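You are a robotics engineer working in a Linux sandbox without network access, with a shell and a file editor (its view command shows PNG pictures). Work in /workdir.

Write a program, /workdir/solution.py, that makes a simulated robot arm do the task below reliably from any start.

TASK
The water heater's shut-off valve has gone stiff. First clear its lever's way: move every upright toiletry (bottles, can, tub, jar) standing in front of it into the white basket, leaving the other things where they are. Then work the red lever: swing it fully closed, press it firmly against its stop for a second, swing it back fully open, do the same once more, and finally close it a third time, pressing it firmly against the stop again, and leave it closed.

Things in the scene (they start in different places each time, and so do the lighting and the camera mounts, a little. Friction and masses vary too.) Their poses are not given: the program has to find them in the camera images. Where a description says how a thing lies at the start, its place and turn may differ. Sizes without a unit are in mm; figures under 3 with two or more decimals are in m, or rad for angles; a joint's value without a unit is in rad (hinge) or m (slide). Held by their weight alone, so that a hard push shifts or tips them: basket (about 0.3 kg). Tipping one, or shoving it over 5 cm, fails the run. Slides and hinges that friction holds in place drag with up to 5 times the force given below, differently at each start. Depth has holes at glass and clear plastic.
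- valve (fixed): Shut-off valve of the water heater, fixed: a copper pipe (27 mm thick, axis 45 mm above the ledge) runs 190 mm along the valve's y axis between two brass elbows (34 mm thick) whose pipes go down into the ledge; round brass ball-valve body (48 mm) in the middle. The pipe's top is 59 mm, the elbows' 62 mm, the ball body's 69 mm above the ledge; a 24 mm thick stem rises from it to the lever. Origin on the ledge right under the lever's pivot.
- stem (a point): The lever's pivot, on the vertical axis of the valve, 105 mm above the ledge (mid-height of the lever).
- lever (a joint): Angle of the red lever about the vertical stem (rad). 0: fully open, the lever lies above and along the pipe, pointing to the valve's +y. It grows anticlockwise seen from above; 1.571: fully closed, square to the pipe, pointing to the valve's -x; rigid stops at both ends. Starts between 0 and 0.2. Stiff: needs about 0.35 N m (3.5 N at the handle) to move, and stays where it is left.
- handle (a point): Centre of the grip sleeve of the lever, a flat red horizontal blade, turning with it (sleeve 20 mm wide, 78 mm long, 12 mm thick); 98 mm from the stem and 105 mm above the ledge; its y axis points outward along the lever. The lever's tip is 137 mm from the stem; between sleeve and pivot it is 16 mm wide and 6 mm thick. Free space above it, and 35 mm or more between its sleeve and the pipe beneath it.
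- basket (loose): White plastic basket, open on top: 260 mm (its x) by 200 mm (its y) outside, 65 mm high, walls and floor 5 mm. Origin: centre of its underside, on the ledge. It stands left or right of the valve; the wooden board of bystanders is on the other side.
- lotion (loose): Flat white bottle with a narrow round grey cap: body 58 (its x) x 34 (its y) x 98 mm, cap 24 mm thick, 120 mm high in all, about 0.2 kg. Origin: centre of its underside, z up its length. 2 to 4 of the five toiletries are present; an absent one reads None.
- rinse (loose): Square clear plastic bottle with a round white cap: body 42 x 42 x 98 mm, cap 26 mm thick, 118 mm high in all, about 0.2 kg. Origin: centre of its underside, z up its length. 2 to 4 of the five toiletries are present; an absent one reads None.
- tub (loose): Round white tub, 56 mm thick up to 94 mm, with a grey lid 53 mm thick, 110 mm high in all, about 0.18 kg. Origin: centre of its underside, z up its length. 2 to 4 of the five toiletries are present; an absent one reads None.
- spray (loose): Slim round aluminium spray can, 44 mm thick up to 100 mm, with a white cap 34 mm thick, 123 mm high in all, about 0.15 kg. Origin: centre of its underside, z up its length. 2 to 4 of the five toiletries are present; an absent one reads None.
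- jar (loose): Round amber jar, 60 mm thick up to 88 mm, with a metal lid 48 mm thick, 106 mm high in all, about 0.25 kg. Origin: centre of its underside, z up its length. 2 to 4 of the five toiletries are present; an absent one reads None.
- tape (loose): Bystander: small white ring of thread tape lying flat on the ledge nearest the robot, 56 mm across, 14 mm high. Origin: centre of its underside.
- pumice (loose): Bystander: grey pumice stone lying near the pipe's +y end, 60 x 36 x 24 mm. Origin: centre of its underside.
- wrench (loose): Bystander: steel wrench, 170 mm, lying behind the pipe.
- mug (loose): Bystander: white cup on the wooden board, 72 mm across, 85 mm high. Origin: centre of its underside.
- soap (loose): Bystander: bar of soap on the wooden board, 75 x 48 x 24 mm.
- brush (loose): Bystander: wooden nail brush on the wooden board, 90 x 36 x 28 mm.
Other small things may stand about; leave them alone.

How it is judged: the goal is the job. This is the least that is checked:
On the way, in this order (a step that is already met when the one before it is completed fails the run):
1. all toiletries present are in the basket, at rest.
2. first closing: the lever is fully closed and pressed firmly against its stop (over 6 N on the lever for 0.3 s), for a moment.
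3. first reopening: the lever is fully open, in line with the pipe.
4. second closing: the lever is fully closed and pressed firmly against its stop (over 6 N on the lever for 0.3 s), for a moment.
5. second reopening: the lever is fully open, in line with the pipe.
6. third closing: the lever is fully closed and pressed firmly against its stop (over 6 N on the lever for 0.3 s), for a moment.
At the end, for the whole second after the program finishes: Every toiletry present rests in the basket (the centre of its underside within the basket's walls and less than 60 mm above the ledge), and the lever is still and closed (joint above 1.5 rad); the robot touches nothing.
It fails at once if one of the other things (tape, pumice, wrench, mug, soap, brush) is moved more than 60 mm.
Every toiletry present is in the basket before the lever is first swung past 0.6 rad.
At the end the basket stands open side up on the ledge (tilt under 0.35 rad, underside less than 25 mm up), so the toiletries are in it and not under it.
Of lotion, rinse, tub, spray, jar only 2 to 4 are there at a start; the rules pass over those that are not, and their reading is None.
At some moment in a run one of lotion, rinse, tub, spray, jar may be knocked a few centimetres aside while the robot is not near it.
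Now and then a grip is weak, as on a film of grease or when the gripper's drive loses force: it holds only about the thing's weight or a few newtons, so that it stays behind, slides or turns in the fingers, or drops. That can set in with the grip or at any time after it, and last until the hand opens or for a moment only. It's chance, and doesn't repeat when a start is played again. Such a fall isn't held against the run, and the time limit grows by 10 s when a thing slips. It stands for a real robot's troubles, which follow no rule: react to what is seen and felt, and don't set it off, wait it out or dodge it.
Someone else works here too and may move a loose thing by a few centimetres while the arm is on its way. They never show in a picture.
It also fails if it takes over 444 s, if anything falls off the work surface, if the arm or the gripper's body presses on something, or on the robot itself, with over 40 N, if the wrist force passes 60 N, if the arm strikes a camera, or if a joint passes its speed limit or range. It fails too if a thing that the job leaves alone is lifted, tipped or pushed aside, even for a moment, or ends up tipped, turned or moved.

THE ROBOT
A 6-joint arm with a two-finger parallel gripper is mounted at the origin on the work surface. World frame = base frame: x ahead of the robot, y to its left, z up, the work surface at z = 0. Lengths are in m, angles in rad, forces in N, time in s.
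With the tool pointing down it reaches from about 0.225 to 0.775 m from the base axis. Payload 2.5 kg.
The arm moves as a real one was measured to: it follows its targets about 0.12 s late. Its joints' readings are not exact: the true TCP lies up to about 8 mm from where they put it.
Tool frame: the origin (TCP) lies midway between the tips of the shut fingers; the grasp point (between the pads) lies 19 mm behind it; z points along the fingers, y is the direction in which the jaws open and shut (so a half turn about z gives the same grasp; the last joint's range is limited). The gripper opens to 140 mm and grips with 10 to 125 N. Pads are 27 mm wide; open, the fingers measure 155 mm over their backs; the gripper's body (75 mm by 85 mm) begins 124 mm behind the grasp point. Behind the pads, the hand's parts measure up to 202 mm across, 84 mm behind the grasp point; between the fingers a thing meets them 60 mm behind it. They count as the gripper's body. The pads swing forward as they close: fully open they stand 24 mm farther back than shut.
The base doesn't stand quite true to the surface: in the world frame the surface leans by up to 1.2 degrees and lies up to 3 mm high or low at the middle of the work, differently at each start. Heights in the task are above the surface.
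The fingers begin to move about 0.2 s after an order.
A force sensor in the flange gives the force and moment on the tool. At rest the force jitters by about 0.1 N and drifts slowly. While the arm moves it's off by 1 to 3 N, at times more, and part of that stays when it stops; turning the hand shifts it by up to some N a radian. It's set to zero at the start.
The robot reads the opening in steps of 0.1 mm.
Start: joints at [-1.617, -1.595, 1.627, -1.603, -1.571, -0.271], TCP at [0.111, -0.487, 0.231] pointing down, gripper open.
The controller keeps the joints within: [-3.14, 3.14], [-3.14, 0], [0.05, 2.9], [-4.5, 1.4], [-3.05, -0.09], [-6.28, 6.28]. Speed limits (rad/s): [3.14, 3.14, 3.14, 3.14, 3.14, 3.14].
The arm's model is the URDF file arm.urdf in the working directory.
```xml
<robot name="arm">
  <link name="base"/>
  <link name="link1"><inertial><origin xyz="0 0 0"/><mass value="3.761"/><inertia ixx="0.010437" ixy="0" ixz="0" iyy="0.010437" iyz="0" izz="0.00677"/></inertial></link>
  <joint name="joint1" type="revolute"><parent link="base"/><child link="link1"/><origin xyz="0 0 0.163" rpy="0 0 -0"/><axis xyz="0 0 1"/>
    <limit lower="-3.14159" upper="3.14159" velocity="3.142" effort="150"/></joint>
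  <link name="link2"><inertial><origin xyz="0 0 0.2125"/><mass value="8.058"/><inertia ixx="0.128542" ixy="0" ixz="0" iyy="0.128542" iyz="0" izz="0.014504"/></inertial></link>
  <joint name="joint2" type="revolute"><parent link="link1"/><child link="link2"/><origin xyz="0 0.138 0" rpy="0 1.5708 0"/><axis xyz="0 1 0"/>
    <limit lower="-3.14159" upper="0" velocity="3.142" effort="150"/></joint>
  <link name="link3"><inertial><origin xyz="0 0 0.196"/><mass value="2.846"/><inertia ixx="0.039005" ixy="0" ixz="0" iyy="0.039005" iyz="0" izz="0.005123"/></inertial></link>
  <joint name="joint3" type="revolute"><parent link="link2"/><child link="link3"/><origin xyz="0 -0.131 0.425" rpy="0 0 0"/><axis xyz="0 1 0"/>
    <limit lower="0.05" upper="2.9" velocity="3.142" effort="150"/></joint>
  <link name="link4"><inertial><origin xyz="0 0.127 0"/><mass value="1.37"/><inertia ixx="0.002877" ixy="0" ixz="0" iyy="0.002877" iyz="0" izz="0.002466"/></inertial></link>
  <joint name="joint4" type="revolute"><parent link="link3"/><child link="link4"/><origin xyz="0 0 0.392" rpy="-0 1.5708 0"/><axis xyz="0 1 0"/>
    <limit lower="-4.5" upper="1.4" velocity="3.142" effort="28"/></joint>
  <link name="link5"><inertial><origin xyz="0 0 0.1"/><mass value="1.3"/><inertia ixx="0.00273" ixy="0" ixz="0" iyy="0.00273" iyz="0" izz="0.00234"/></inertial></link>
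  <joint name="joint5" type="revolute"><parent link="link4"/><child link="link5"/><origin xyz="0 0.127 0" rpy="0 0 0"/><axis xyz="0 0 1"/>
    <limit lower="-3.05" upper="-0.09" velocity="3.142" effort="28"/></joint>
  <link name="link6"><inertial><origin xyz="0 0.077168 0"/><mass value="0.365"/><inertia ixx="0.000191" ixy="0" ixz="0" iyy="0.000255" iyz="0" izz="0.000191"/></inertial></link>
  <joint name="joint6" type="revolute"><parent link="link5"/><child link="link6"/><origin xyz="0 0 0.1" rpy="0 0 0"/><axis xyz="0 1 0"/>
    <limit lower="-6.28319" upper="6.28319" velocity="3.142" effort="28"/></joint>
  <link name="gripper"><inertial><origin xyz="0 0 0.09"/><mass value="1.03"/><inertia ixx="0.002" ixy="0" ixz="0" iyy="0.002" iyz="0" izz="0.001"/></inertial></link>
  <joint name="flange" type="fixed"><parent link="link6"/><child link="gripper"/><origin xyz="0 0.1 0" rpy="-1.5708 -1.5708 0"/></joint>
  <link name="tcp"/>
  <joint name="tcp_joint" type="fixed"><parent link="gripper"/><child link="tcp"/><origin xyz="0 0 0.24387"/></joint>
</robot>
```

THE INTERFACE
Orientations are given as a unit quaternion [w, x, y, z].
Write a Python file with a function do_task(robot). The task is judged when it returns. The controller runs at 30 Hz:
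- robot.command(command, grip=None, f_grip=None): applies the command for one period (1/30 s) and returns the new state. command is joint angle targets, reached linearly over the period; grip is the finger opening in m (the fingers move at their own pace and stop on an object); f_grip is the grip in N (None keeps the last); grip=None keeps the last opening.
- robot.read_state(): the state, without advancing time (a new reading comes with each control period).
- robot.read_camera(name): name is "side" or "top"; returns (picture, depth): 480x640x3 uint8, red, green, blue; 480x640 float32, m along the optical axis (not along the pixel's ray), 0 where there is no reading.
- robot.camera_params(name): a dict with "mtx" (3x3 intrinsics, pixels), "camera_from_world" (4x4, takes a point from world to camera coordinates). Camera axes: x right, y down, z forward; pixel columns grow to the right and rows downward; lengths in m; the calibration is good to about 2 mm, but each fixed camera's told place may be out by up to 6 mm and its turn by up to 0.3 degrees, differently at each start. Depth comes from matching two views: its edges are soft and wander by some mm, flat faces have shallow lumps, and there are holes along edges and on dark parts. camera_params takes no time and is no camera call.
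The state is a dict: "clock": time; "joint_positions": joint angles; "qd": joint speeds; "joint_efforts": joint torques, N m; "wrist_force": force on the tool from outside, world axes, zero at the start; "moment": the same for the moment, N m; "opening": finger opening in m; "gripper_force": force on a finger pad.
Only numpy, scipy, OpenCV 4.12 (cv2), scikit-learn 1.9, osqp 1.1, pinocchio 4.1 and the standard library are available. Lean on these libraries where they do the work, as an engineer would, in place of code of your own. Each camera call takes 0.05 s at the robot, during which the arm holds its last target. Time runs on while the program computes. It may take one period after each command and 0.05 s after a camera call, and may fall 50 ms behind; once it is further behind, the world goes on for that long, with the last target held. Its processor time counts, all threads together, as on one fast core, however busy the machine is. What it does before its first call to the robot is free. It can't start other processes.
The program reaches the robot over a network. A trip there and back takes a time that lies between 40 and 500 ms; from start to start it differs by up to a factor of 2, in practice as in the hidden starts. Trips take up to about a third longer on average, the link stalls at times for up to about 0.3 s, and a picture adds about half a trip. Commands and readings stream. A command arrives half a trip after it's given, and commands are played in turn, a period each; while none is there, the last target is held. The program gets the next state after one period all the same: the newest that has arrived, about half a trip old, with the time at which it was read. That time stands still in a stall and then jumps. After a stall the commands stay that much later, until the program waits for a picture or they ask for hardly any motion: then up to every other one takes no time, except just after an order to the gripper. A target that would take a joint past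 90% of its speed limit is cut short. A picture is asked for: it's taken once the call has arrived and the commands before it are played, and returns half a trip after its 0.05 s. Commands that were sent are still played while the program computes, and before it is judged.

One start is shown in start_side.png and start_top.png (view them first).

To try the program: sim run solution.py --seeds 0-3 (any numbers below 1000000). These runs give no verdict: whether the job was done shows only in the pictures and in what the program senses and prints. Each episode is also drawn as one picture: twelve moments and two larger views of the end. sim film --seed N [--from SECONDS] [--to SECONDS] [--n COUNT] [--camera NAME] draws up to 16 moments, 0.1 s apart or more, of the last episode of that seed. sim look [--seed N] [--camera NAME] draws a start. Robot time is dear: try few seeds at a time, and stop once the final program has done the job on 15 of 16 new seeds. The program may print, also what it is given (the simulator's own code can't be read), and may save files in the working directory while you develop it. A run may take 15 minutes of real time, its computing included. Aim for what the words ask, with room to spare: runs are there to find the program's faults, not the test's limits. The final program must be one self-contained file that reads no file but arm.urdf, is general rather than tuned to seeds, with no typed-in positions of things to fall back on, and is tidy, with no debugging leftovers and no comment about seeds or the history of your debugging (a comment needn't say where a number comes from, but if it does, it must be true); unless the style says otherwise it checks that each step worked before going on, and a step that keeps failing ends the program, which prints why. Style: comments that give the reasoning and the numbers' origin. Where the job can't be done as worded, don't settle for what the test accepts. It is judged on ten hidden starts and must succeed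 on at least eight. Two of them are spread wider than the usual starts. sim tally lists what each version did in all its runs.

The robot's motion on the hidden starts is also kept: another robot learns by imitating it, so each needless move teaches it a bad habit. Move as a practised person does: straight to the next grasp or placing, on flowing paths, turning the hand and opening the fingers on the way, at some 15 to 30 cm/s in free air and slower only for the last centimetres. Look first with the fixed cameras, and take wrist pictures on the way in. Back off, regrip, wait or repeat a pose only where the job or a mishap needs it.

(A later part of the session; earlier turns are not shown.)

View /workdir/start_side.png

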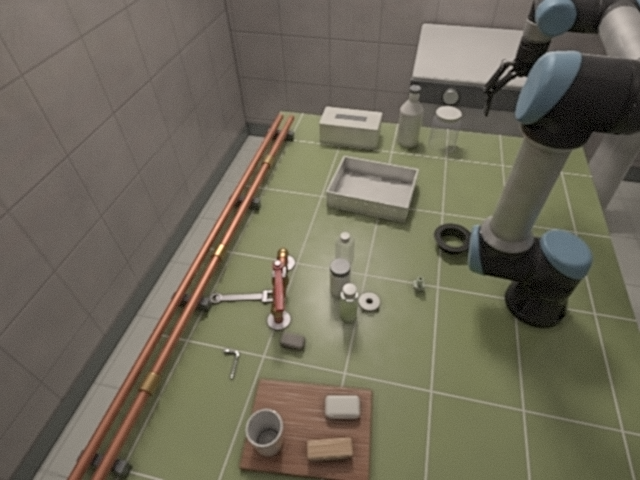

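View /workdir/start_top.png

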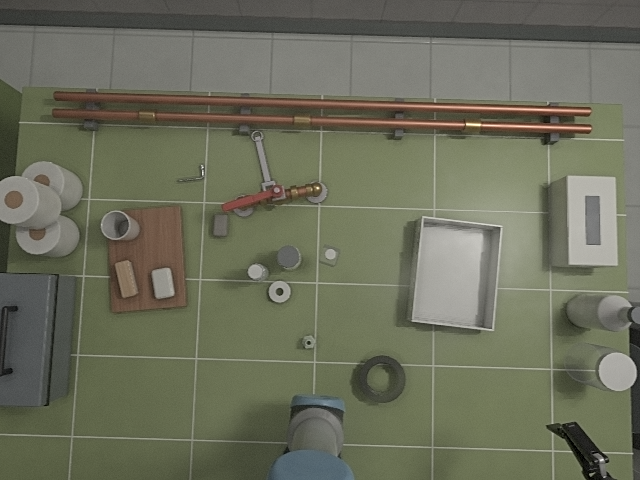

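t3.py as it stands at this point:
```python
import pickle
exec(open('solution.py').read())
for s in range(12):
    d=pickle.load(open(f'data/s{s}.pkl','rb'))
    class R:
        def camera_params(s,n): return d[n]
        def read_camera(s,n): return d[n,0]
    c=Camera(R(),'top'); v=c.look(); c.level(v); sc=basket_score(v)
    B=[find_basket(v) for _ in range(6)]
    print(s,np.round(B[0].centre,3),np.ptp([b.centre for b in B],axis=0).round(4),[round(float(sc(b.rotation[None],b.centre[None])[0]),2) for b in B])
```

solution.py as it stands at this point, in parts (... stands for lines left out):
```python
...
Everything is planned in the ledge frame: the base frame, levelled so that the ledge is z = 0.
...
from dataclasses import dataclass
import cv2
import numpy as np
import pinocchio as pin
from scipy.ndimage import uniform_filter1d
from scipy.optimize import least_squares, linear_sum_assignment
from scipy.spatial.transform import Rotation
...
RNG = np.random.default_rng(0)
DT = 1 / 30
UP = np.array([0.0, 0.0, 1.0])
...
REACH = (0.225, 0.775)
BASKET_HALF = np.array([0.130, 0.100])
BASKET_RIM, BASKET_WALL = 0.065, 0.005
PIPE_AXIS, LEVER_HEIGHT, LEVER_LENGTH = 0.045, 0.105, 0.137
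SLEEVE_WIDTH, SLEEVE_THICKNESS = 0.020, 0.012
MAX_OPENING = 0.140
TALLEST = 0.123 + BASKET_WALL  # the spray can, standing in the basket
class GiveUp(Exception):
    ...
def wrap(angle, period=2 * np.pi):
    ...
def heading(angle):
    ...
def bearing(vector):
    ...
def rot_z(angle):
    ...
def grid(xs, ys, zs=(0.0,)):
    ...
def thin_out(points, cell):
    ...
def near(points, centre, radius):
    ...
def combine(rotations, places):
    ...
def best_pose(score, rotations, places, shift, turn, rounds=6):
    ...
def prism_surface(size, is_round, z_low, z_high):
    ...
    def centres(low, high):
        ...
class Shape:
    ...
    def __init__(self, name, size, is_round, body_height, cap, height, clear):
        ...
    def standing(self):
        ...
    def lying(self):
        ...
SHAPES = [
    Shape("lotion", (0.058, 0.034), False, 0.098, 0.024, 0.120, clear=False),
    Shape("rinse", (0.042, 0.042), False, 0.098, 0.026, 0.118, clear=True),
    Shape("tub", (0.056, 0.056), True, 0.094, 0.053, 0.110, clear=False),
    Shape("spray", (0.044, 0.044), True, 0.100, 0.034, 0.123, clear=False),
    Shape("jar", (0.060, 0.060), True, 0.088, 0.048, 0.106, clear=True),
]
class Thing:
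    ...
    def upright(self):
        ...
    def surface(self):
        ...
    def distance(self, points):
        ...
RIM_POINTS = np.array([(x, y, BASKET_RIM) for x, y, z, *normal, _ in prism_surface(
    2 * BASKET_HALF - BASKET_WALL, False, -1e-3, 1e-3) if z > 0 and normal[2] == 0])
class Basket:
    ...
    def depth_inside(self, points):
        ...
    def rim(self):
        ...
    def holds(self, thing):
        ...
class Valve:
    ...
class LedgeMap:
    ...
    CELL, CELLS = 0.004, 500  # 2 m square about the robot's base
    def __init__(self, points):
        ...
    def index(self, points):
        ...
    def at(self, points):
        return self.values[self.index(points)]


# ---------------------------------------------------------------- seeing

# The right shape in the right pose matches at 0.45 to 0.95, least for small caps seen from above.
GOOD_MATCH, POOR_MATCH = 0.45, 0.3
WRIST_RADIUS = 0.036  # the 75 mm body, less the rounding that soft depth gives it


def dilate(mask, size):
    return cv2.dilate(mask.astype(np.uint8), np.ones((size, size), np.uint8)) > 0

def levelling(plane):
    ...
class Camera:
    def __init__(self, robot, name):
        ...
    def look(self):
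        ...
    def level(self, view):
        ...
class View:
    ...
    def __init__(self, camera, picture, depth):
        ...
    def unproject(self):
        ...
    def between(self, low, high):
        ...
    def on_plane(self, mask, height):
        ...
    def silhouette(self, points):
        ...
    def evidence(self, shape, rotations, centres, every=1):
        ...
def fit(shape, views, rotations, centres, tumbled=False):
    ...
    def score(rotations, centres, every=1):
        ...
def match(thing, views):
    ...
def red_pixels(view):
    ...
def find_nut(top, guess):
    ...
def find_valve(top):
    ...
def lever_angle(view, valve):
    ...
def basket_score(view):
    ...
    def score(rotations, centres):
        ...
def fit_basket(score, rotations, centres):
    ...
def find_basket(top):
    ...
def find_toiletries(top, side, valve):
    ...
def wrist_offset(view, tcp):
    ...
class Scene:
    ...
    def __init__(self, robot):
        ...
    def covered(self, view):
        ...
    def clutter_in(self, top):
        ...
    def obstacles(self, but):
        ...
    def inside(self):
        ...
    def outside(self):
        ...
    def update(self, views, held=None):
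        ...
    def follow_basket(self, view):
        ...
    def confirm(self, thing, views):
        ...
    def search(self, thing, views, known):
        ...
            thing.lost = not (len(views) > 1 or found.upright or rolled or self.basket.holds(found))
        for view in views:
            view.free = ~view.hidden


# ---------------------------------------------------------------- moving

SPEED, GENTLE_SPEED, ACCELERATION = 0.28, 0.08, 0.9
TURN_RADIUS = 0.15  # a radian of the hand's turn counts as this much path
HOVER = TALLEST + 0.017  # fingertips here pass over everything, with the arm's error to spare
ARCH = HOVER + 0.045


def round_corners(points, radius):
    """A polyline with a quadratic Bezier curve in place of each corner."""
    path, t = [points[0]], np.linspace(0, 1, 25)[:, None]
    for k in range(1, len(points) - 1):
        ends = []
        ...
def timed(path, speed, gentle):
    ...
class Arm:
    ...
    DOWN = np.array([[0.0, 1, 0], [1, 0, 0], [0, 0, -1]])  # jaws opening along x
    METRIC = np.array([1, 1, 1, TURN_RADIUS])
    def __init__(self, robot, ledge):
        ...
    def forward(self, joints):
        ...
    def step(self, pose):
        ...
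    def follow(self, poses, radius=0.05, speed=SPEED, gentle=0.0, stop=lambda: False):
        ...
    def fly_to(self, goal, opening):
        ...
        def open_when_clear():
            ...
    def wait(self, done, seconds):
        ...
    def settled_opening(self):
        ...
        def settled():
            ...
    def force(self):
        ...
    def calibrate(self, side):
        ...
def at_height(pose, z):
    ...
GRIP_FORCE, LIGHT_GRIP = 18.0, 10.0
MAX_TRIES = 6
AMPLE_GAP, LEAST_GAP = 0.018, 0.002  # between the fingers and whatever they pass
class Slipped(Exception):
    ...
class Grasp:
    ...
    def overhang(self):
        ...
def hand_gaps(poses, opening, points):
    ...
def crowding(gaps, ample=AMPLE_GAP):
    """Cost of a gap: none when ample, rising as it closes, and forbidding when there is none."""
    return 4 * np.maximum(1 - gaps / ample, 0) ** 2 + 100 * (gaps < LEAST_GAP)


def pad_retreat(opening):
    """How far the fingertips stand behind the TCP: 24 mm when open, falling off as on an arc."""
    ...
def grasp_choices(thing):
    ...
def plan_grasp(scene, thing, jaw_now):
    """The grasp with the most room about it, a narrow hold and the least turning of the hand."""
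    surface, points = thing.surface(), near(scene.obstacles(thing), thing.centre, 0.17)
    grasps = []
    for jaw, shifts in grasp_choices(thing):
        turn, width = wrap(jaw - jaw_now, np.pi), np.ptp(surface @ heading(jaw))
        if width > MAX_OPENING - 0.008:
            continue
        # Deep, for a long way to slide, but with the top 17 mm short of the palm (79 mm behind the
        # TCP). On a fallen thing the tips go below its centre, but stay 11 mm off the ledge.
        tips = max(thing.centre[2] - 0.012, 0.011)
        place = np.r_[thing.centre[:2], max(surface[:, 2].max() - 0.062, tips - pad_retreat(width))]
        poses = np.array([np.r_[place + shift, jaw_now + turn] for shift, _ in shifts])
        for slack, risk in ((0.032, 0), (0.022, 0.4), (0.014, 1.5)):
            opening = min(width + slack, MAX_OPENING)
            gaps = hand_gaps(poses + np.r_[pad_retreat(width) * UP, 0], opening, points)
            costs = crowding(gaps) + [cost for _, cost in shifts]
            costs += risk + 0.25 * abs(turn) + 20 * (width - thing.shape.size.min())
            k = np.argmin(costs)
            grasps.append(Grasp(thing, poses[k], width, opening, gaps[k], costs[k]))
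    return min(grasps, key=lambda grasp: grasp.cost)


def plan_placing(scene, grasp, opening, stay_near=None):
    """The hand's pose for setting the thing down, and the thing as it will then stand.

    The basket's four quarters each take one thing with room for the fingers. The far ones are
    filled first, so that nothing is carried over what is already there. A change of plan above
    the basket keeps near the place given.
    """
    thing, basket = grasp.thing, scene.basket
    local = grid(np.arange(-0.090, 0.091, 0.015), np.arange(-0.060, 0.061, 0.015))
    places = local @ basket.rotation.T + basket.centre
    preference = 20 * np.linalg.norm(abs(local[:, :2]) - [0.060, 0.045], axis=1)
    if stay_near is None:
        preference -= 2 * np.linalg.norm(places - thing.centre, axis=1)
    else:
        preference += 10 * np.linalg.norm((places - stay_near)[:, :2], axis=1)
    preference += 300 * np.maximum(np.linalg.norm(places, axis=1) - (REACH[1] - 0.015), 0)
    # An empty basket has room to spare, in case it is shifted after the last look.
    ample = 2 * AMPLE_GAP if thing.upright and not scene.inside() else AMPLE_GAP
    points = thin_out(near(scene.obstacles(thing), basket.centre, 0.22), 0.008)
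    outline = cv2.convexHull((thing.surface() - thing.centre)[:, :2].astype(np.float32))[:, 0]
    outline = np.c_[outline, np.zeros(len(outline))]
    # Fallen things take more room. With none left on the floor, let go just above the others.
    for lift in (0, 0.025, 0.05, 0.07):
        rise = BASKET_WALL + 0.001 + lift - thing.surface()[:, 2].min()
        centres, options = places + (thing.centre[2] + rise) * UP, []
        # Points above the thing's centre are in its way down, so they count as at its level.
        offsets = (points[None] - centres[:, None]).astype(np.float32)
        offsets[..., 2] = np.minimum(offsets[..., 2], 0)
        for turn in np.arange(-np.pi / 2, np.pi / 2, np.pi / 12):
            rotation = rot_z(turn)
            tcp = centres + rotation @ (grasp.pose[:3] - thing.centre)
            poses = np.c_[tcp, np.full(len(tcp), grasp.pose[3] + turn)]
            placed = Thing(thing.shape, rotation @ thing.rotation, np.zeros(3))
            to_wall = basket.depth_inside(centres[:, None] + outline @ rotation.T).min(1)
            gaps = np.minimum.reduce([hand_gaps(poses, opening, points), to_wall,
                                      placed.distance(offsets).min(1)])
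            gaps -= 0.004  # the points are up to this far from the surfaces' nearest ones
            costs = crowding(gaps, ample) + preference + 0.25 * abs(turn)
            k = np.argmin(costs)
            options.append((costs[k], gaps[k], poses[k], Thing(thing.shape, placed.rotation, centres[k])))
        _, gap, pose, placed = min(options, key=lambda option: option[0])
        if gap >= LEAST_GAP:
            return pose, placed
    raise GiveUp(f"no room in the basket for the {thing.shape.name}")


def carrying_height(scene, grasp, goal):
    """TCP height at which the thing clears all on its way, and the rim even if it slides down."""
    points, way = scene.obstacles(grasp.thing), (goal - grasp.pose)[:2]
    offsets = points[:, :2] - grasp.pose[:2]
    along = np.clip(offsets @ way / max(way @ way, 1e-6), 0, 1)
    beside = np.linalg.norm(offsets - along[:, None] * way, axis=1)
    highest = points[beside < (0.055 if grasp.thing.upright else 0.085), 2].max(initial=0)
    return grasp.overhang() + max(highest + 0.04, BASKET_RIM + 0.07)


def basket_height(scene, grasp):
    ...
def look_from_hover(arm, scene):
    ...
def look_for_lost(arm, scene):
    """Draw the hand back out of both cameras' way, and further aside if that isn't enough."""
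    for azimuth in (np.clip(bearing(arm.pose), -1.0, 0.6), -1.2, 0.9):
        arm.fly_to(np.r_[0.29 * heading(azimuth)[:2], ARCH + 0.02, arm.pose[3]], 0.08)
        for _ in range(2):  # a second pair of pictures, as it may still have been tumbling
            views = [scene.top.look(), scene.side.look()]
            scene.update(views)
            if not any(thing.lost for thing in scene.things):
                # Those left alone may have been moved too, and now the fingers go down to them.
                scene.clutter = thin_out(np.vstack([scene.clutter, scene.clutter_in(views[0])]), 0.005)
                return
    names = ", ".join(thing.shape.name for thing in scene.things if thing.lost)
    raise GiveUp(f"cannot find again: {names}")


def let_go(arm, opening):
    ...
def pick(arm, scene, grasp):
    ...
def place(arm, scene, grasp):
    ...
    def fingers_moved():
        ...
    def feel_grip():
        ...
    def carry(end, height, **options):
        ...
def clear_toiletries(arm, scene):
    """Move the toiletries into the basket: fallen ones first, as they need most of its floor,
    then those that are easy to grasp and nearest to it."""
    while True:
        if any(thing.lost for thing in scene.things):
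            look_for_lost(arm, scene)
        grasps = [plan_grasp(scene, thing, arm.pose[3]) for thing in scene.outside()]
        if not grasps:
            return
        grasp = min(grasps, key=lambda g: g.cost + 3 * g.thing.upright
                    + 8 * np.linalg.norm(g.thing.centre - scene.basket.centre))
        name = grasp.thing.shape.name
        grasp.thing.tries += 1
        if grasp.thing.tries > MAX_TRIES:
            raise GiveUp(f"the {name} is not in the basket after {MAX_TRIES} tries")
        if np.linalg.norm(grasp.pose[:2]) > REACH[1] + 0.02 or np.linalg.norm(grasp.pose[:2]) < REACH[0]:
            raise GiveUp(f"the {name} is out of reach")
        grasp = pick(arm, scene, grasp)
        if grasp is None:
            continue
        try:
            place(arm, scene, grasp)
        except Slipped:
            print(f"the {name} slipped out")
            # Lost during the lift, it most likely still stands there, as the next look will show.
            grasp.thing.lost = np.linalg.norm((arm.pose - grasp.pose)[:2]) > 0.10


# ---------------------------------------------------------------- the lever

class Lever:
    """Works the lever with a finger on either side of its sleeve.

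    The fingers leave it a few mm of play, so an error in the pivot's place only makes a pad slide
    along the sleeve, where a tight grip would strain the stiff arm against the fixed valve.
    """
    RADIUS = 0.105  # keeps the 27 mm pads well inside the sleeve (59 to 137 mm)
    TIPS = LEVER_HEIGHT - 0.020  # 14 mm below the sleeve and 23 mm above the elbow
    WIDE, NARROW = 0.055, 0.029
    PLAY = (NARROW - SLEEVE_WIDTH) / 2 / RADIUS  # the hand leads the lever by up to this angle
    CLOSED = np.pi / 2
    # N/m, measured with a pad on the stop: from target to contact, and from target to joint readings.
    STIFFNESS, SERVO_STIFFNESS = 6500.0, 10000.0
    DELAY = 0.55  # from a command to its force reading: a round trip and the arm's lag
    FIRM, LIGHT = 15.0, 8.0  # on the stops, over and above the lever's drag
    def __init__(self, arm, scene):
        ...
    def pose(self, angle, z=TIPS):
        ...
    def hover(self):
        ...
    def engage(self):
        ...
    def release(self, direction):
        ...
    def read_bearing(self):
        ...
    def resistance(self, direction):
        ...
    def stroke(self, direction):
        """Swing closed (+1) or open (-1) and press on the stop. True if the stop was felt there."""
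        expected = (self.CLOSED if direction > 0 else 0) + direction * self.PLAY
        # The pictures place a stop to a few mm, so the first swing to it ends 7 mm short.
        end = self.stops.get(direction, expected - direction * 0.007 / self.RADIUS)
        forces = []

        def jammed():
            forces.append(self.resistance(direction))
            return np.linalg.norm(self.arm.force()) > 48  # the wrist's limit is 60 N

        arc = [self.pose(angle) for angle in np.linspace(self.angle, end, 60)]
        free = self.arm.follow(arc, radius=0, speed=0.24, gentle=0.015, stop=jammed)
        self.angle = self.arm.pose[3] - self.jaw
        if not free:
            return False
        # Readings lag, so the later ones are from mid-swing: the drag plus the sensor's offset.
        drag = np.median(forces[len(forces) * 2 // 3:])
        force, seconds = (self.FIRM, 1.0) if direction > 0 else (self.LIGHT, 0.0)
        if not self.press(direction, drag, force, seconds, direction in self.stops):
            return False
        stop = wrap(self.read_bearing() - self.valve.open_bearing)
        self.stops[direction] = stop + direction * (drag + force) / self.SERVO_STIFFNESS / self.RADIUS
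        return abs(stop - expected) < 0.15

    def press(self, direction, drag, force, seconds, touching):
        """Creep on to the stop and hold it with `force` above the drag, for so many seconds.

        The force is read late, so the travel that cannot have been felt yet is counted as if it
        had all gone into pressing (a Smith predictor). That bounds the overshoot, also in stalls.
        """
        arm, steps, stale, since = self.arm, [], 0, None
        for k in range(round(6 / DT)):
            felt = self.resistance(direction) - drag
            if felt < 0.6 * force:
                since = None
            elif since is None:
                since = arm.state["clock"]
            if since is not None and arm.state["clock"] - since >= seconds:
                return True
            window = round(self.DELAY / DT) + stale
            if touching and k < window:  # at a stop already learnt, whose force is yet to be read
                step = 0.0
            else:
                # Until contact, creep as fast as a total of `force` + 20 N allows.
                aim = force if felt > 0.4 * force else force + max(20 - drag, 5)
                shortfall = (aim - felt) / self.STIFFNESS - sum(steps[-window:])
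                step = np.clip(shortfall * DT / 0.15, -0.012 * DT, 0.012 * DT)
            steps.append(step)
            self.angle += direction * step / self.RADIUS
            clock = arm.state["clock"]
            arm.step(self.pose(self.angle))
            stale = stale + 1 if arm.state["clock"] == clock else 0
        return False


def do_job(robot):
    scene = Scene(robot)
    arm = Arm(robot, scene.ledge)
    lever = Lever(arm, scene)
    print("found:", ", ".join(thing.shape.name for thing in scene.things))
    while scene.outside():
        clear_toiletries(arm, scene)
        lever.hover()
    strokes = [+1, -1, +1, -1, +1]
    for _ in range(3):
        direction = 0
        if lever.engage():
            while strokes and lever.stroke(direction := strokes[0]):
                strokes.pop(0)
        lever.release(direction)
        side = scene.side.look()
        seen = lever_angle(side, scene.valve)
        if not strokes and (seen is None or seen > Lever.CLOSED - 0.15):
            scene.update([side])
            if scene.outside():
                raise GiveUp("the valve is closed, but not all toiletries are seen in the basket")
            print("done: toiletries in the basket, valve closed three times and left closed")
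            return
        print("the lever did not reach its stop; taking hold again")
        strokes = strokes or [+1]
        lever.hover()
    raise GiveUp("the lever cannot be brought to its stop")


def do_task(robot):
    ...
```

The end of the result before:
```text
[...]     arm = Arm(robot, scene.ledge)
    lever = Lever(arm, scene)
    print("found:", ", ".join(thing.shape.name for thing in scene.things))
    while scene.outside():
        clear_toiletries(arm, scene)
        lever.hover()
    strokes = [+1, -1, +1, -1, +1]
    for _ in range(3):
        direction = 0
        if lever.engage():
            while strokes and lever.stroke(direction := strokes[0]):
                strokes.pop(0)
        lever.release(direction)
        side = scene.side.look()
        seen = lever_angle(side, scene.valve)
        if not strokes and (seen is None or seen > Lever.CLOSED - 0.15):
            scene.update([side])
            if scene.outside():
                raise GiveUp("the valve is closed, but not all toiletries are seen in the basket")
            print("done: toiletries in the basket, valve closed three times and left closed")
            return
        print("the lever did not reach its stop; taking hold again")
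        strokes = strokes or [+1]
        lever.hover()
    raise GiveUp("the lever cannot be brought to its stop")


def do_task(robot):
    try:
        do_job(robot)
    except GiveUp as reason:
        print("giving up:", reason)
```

```bash
cd /workdir; cat > t7.py <<'E'
import pickle
exec(open('/workdir/solution.py').read())
for s in range(12):
    d=pickle.load(open(f'data/s{s}.pkl','rb'))
    class R:
        def camera_params(s,n): return d[n]
        def read_camera(s,n): return d[n,0]
    sc=Scene(R()); top,side=sc.top.look(),sc.side.look()
    C=sc.clutter; m=C[(C[:,2]>.075)&(C[:,2]<.12)&(abs(C[:,1])<.55)&(C[:,0]<.75)&(C[:,0]>.3)&(np.linalg.norm((C-sc.valve.pivot)[:,:2],axis=1)>.16)]
    c=np.median(m,0); m=near(m,c,.07); best={}
    for place in list(m[::8])+[m.mean(0)]:
        place=place*[1,1,0]
        for sh in SHAPES:
            a,_=fit(sh,[top],*combine(sh.standing(),[place+sh.half*UP])); b,_=fit(sh,[side],*combine([a.rotation],place+grid(*[(-.01,0,.01)]*2)+sh.half*UP))
            q=(match(a,[top])[0],match(b,[side])[0]); 
            if sum(q)>sum(best.get(sh.name,(-9,))): best[sh.name]=tuple(round(float(x),2) for x in q)
    print(s,'dist %.2f top %.3f n>.095: %d'%(np.linalg.norm((c-sc.valve.pivot)[:2]),m[:,2].max(),(m[:,2]>.095).sum()),best)
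E
python t7.py
```

```text
0 dist 0.35 top 0.091 n>.095: 0 {'lotion': (-0.2, -0.11), 'rinse': (-0.64, -0.7), 'tub': (-0.28, -0.14), 'spray': (-0.29, -0.15), 'jar': (-0.6, -0.75)}
1 dist 0.38 top 0.090 n>.095: 0 {'lotion': (-0.13, -0.2), 'rinse': (-0.54, -0.69), 'tub': (-0.28, -0.28), 'spray': (-0.29, -0.29), 'jar': (-0.65, -0.65)}
2 dist 0.45 top 0.090 n>.095: 0 {'lotion': (-0.18, -0.14), 'rinse': (-0.61, -0.61), 'tub': (-0.31, -0.16), 'spray': (-0.34, -0.17), 'jar': (-0.69, -0.62)}
3 dist 0.39 top 0.090 n>.095: 0 {'lotion': (-0.15, -0.14), 'rinse': (-0.5, -0.64), 'tub': (-0.39, -0.16), 'spray': (-0.3, -0.16), 'jar': (-0.6, -0.7)}
4 dist 0.43 top 0.087 n>.095: 0 {'lotion': (-0.31, -0.09), 'rinse': (-0.56, -0.51), 'tub': (-0.42, -0.12), 'spray': (-0.47, -0.14), 'jar': (-0.68, -0.61)}
5 dist 0.33 top 0.091 n>.095: 0 {'lotion': (-0.35, -0.0), 'rinse': (-0.66, -0.47), 'tub': (-0.6, 0.11), 'spray': (-0.55, 0.07), 'jar': (-0.68, -0.55)}
6 dist 0.44 top 0.090 n>.095: 0 {'lotion': (-0.26, 0.17), 'rinse': (-0.54, -0.48), 'tub': (-0.31, 0.25), 'spray': (-0.36, 0.19), 'jar': (-0.65, -0.53)}
7 dist 0.45 top 0.091 n>.095: 0 {'lotion': (-0.2, -0.17), 'rinse': (-0.63, -0.64), 'tub': (-0.27, -0.21), 'spray': (-0.2, -0.23), 'jar': (-0.66, -0.63)}
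8 dist 0.29 top 0.090 n>.095: 0 {'lotion': (-0.48, 0.18), 'rinse': (-0.7, -0.53), 'tub': (-0.45, 0.2), 'spray': (-0.49, 0.17), 'jar': (-0.77, -0.49)}
9 dist 0.42 top 0.092 n>.095: 0 {'lotion': (-0.47, 0.27), 'rinse': (-0.7, -0.5), 'tub': (-0.47, 0.31), 'spray': (-0.47, 0.23), 'jar': (-0.69, -0.52)}
10 dist 0.63 top 0.093 n>.095: 0 {'lotion': (-0.05, -0.29), 'rinse': (-0.61, -0.64), 'tub': (-0.2, -0.4), 'spray': (-0.19, -0.39), 'jar': (-0.58, -0.62)}
11 dist 0.26 top 0.091 n>.095: 0 {'lotion': (-0.48, 0.23), 'rinse': (-0.72, -0.42), 'tub': (-0.52, 0.14), 'spray': (-0.5, 0.12), 'jar': (-0.74, -0.47)}
```

```bash
cd /workdir; python - <<'E'
s=open('solution.py').read()
def rep(a,b):
    global s
    assert s.count(a)==1,a
    s=s.replace(a,b)
rep("GOOD_MATCH, POOR_MATCH = 0.45, 0.3","GOOD_MATCH, POOR_MATCH = 0.4, 0.3")
rep("FIRM, LIGHT = 15.0, 8.0  # on the stops, over and above the lever's drag",
    "# On the closed and the open stop, above the lever's drag: well over the 6 N asked for, and\n    # clear of the sensor's 3 N error in motion.\n    FIRM, LIGHT = 15.0, 10.0")
rep("(self.LIGHT, 0.0)","(self.LIGHT, 0.06)")
rep("force + max(20 - drag, 5)","force + max(19 - drag, 5)"); rep("`force` + 20 N","`force` + 19 N")
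rep("SPEED, GENTLE_SPEED, ACCELERATION = 0.28, 0.08, 0.9\n","# A practised person's pace in free air, and for the last centimetres; m/s and m/s^2.\nSPEED, GENTLE_SPEED, ACCELERATION = 0.28, 0.08, 0.9\n")
rep("ARCH = HOVER + 0.045\n","ARCH = HOVER + 0.045  # high enough for the rounded corners to stay above HOVER\n")
rep('''The far ones are
    filled first, so that nothing is carried over what is already there. A change of plan above
    the basket keeps near the place given.''','''The far ones are
    preferred, so that later things need not be carried over earlier ones. A change of plan above
    the basket keeps near the place given.''')
rep("gaps -= 0.004  # the points are up to this far from the surfaces' nearest ones","gaps -= 0.004  # half the points' spacing")
rep('''            options.append((costs[k], gaps[k], poses[k], Thing(thing.shape, placed.rotation, centres[k])))
''','''            placed.centre = centres[k]
            options.append((costs[k], gaps[k], poses[k], placed))
''')
rep('''        if np.linalg.norm(grasp.pose[:2]) > REACH[1] + 0.02 or np.linalg.norm(grasp.pose[:2]) < REACH[0]:''','''        if not REACH[0] < np.linalg.norm(grasp.pose[:2]) < REACH[1] + 0.02:''')
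rep('''    """Cost of a gap: none when ample, rising as it closes, and forbidding when there is none."""
''','''    """Cost of a gap: none when ample, rising as it closes, and forbidding when there is none.

    The planners' other weights are chosen against this: half the ample gap costs 1, as much as
    4 rad of turning, so room always comes before convenience.
    """
''')
rep('''    return grasp.overhang() + max(highest + 0.04, BASKET_RIM + 0.07)
''','''    # A thing can slide about 60 mm before it leaves the pads.
    return grasp.overhang() + max(highest + 0.04, BASKET_RIM + 0.07)
''')
rep('''        arm.fly_to(np.r_[0.29 * heading(azimuth)[:2], ARCH + 0.02, arm.pose[3]], 0.08)
''','''        # At 0.29 m from the base the hand is safely inside the reach, and short of the work.
        arm.fly_to(np.r_[0.29 * heading(azimuth)[:2], ARCH + 0.02, arm.pose[3]], 0.08)
''')
rep('''        for slack, risk in ((0.032, 0), (0.022, 0.4), (0.014, 1.5)):
''','''        # 16 mm to spare on either side covers the errors of arm and cameras; less only if crowded.
        for slack, risk in ((0.032, 0), (0.022, 0.4), (0.014, 1.5)):
''')
rep('''    strokes = [+1, -1, +1, -1, +1]
''','''    strokes = [+1, -1, +1, -1, +1]  # close, open, close, open, close
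''')
rep('''            while strokes and lever.stroke(direction := strokes[0]):
                strokes.pop(0)
''','''            while strokes:
                direction = strokes[0]
                if not lever.stroke(direction):
                    break
                strokes.pop(0)
''')
rep('''        return abs(stop - expected) < 0.15
''','''        return abs(stop - expected) < 0.15  # 16 mm: any further off, it was not the stop
''')
rep('''            print("done: toiletries in the basket, valve closed three times and left closed")
''','''            print("done: toiletries in the basket, valve closed three times and left closed"
                  + ("" if seen is None else f" (seen at {seen:.2f} rad)"))
''')
open('solution.py','w').write(s)
E
python -m pyflakes solution.py 2>/dev/null; sim run solution.py --seeds 100-103
```

```text
seed 100: ran (40.88 s, 0.18 s of it while the program computed)
  peaks (forces smoothed over 0.04 s; joint_speed as a share of its limit): {'wrist_N': 37.03, 'joint_speed': 0.48}; upsets: ['rinse knocked at 11.3 s']
  printed:
    found: rinse, lotion
    done: toiletries in the basket, valve closed three times and left closed (seen at 1.59 rad)
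seed 101: ran (62.34 s, 0.22 s of it while the program computed)
  peaks (forces smoothed over 0.04 s; joint_speed as a share of its limit): {'wrist_N': 26.6, 'joint_speed': 0.49}; upsets: ['lotion knocked at 30.4 s']
  printed:
    found: jar, rinse, lotion, tub
    done: toiletries in the basket, valve closed three times and left closed (seen at 1.54 rad)
seed 102: ran (40.28 s, 0.33 s of it while the program computed)
  peaks (forces smoothed over 0.04 s; joint_speed as a share of its limit): {'wrist_N': 32.66, 'joint_speed': 0.49}; upsets: ['basket was moved 26 mm at 4.6 s', 'jar knocked at 10.8 s']
  printed:
    found: rinse, jar
    done: toiletries in the basket, valve closed three times and left closed
seed 103: ran (44.36 s, 0.21 s of it while the program computed)
  peaks (forces smoothed over 0.04 s; joint_speed as a share of its limit): {'wrist_N': 22.73, 'joint_speed': 0.49}; upsets: ['basket was moved 18 mm at 7.7 s', 'spray knocked at 23.8 s']
  printed:
    found: spray, lotion
    the lotion slipped out
    done: toiletries in the basket, valve closed three times and left closed (seen at 1.54 rad)
seed 100 drawn, picture: /workdir/pics/film_35_100.png
seed 101 drawn, picture: /workdir/pics/film_35_101.png
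seed 102 drawn, picture: /workdir/pics/film_35_102.png
seed 103 drawn, picture: /workdir/pics/film_35_103.png
4 run
```

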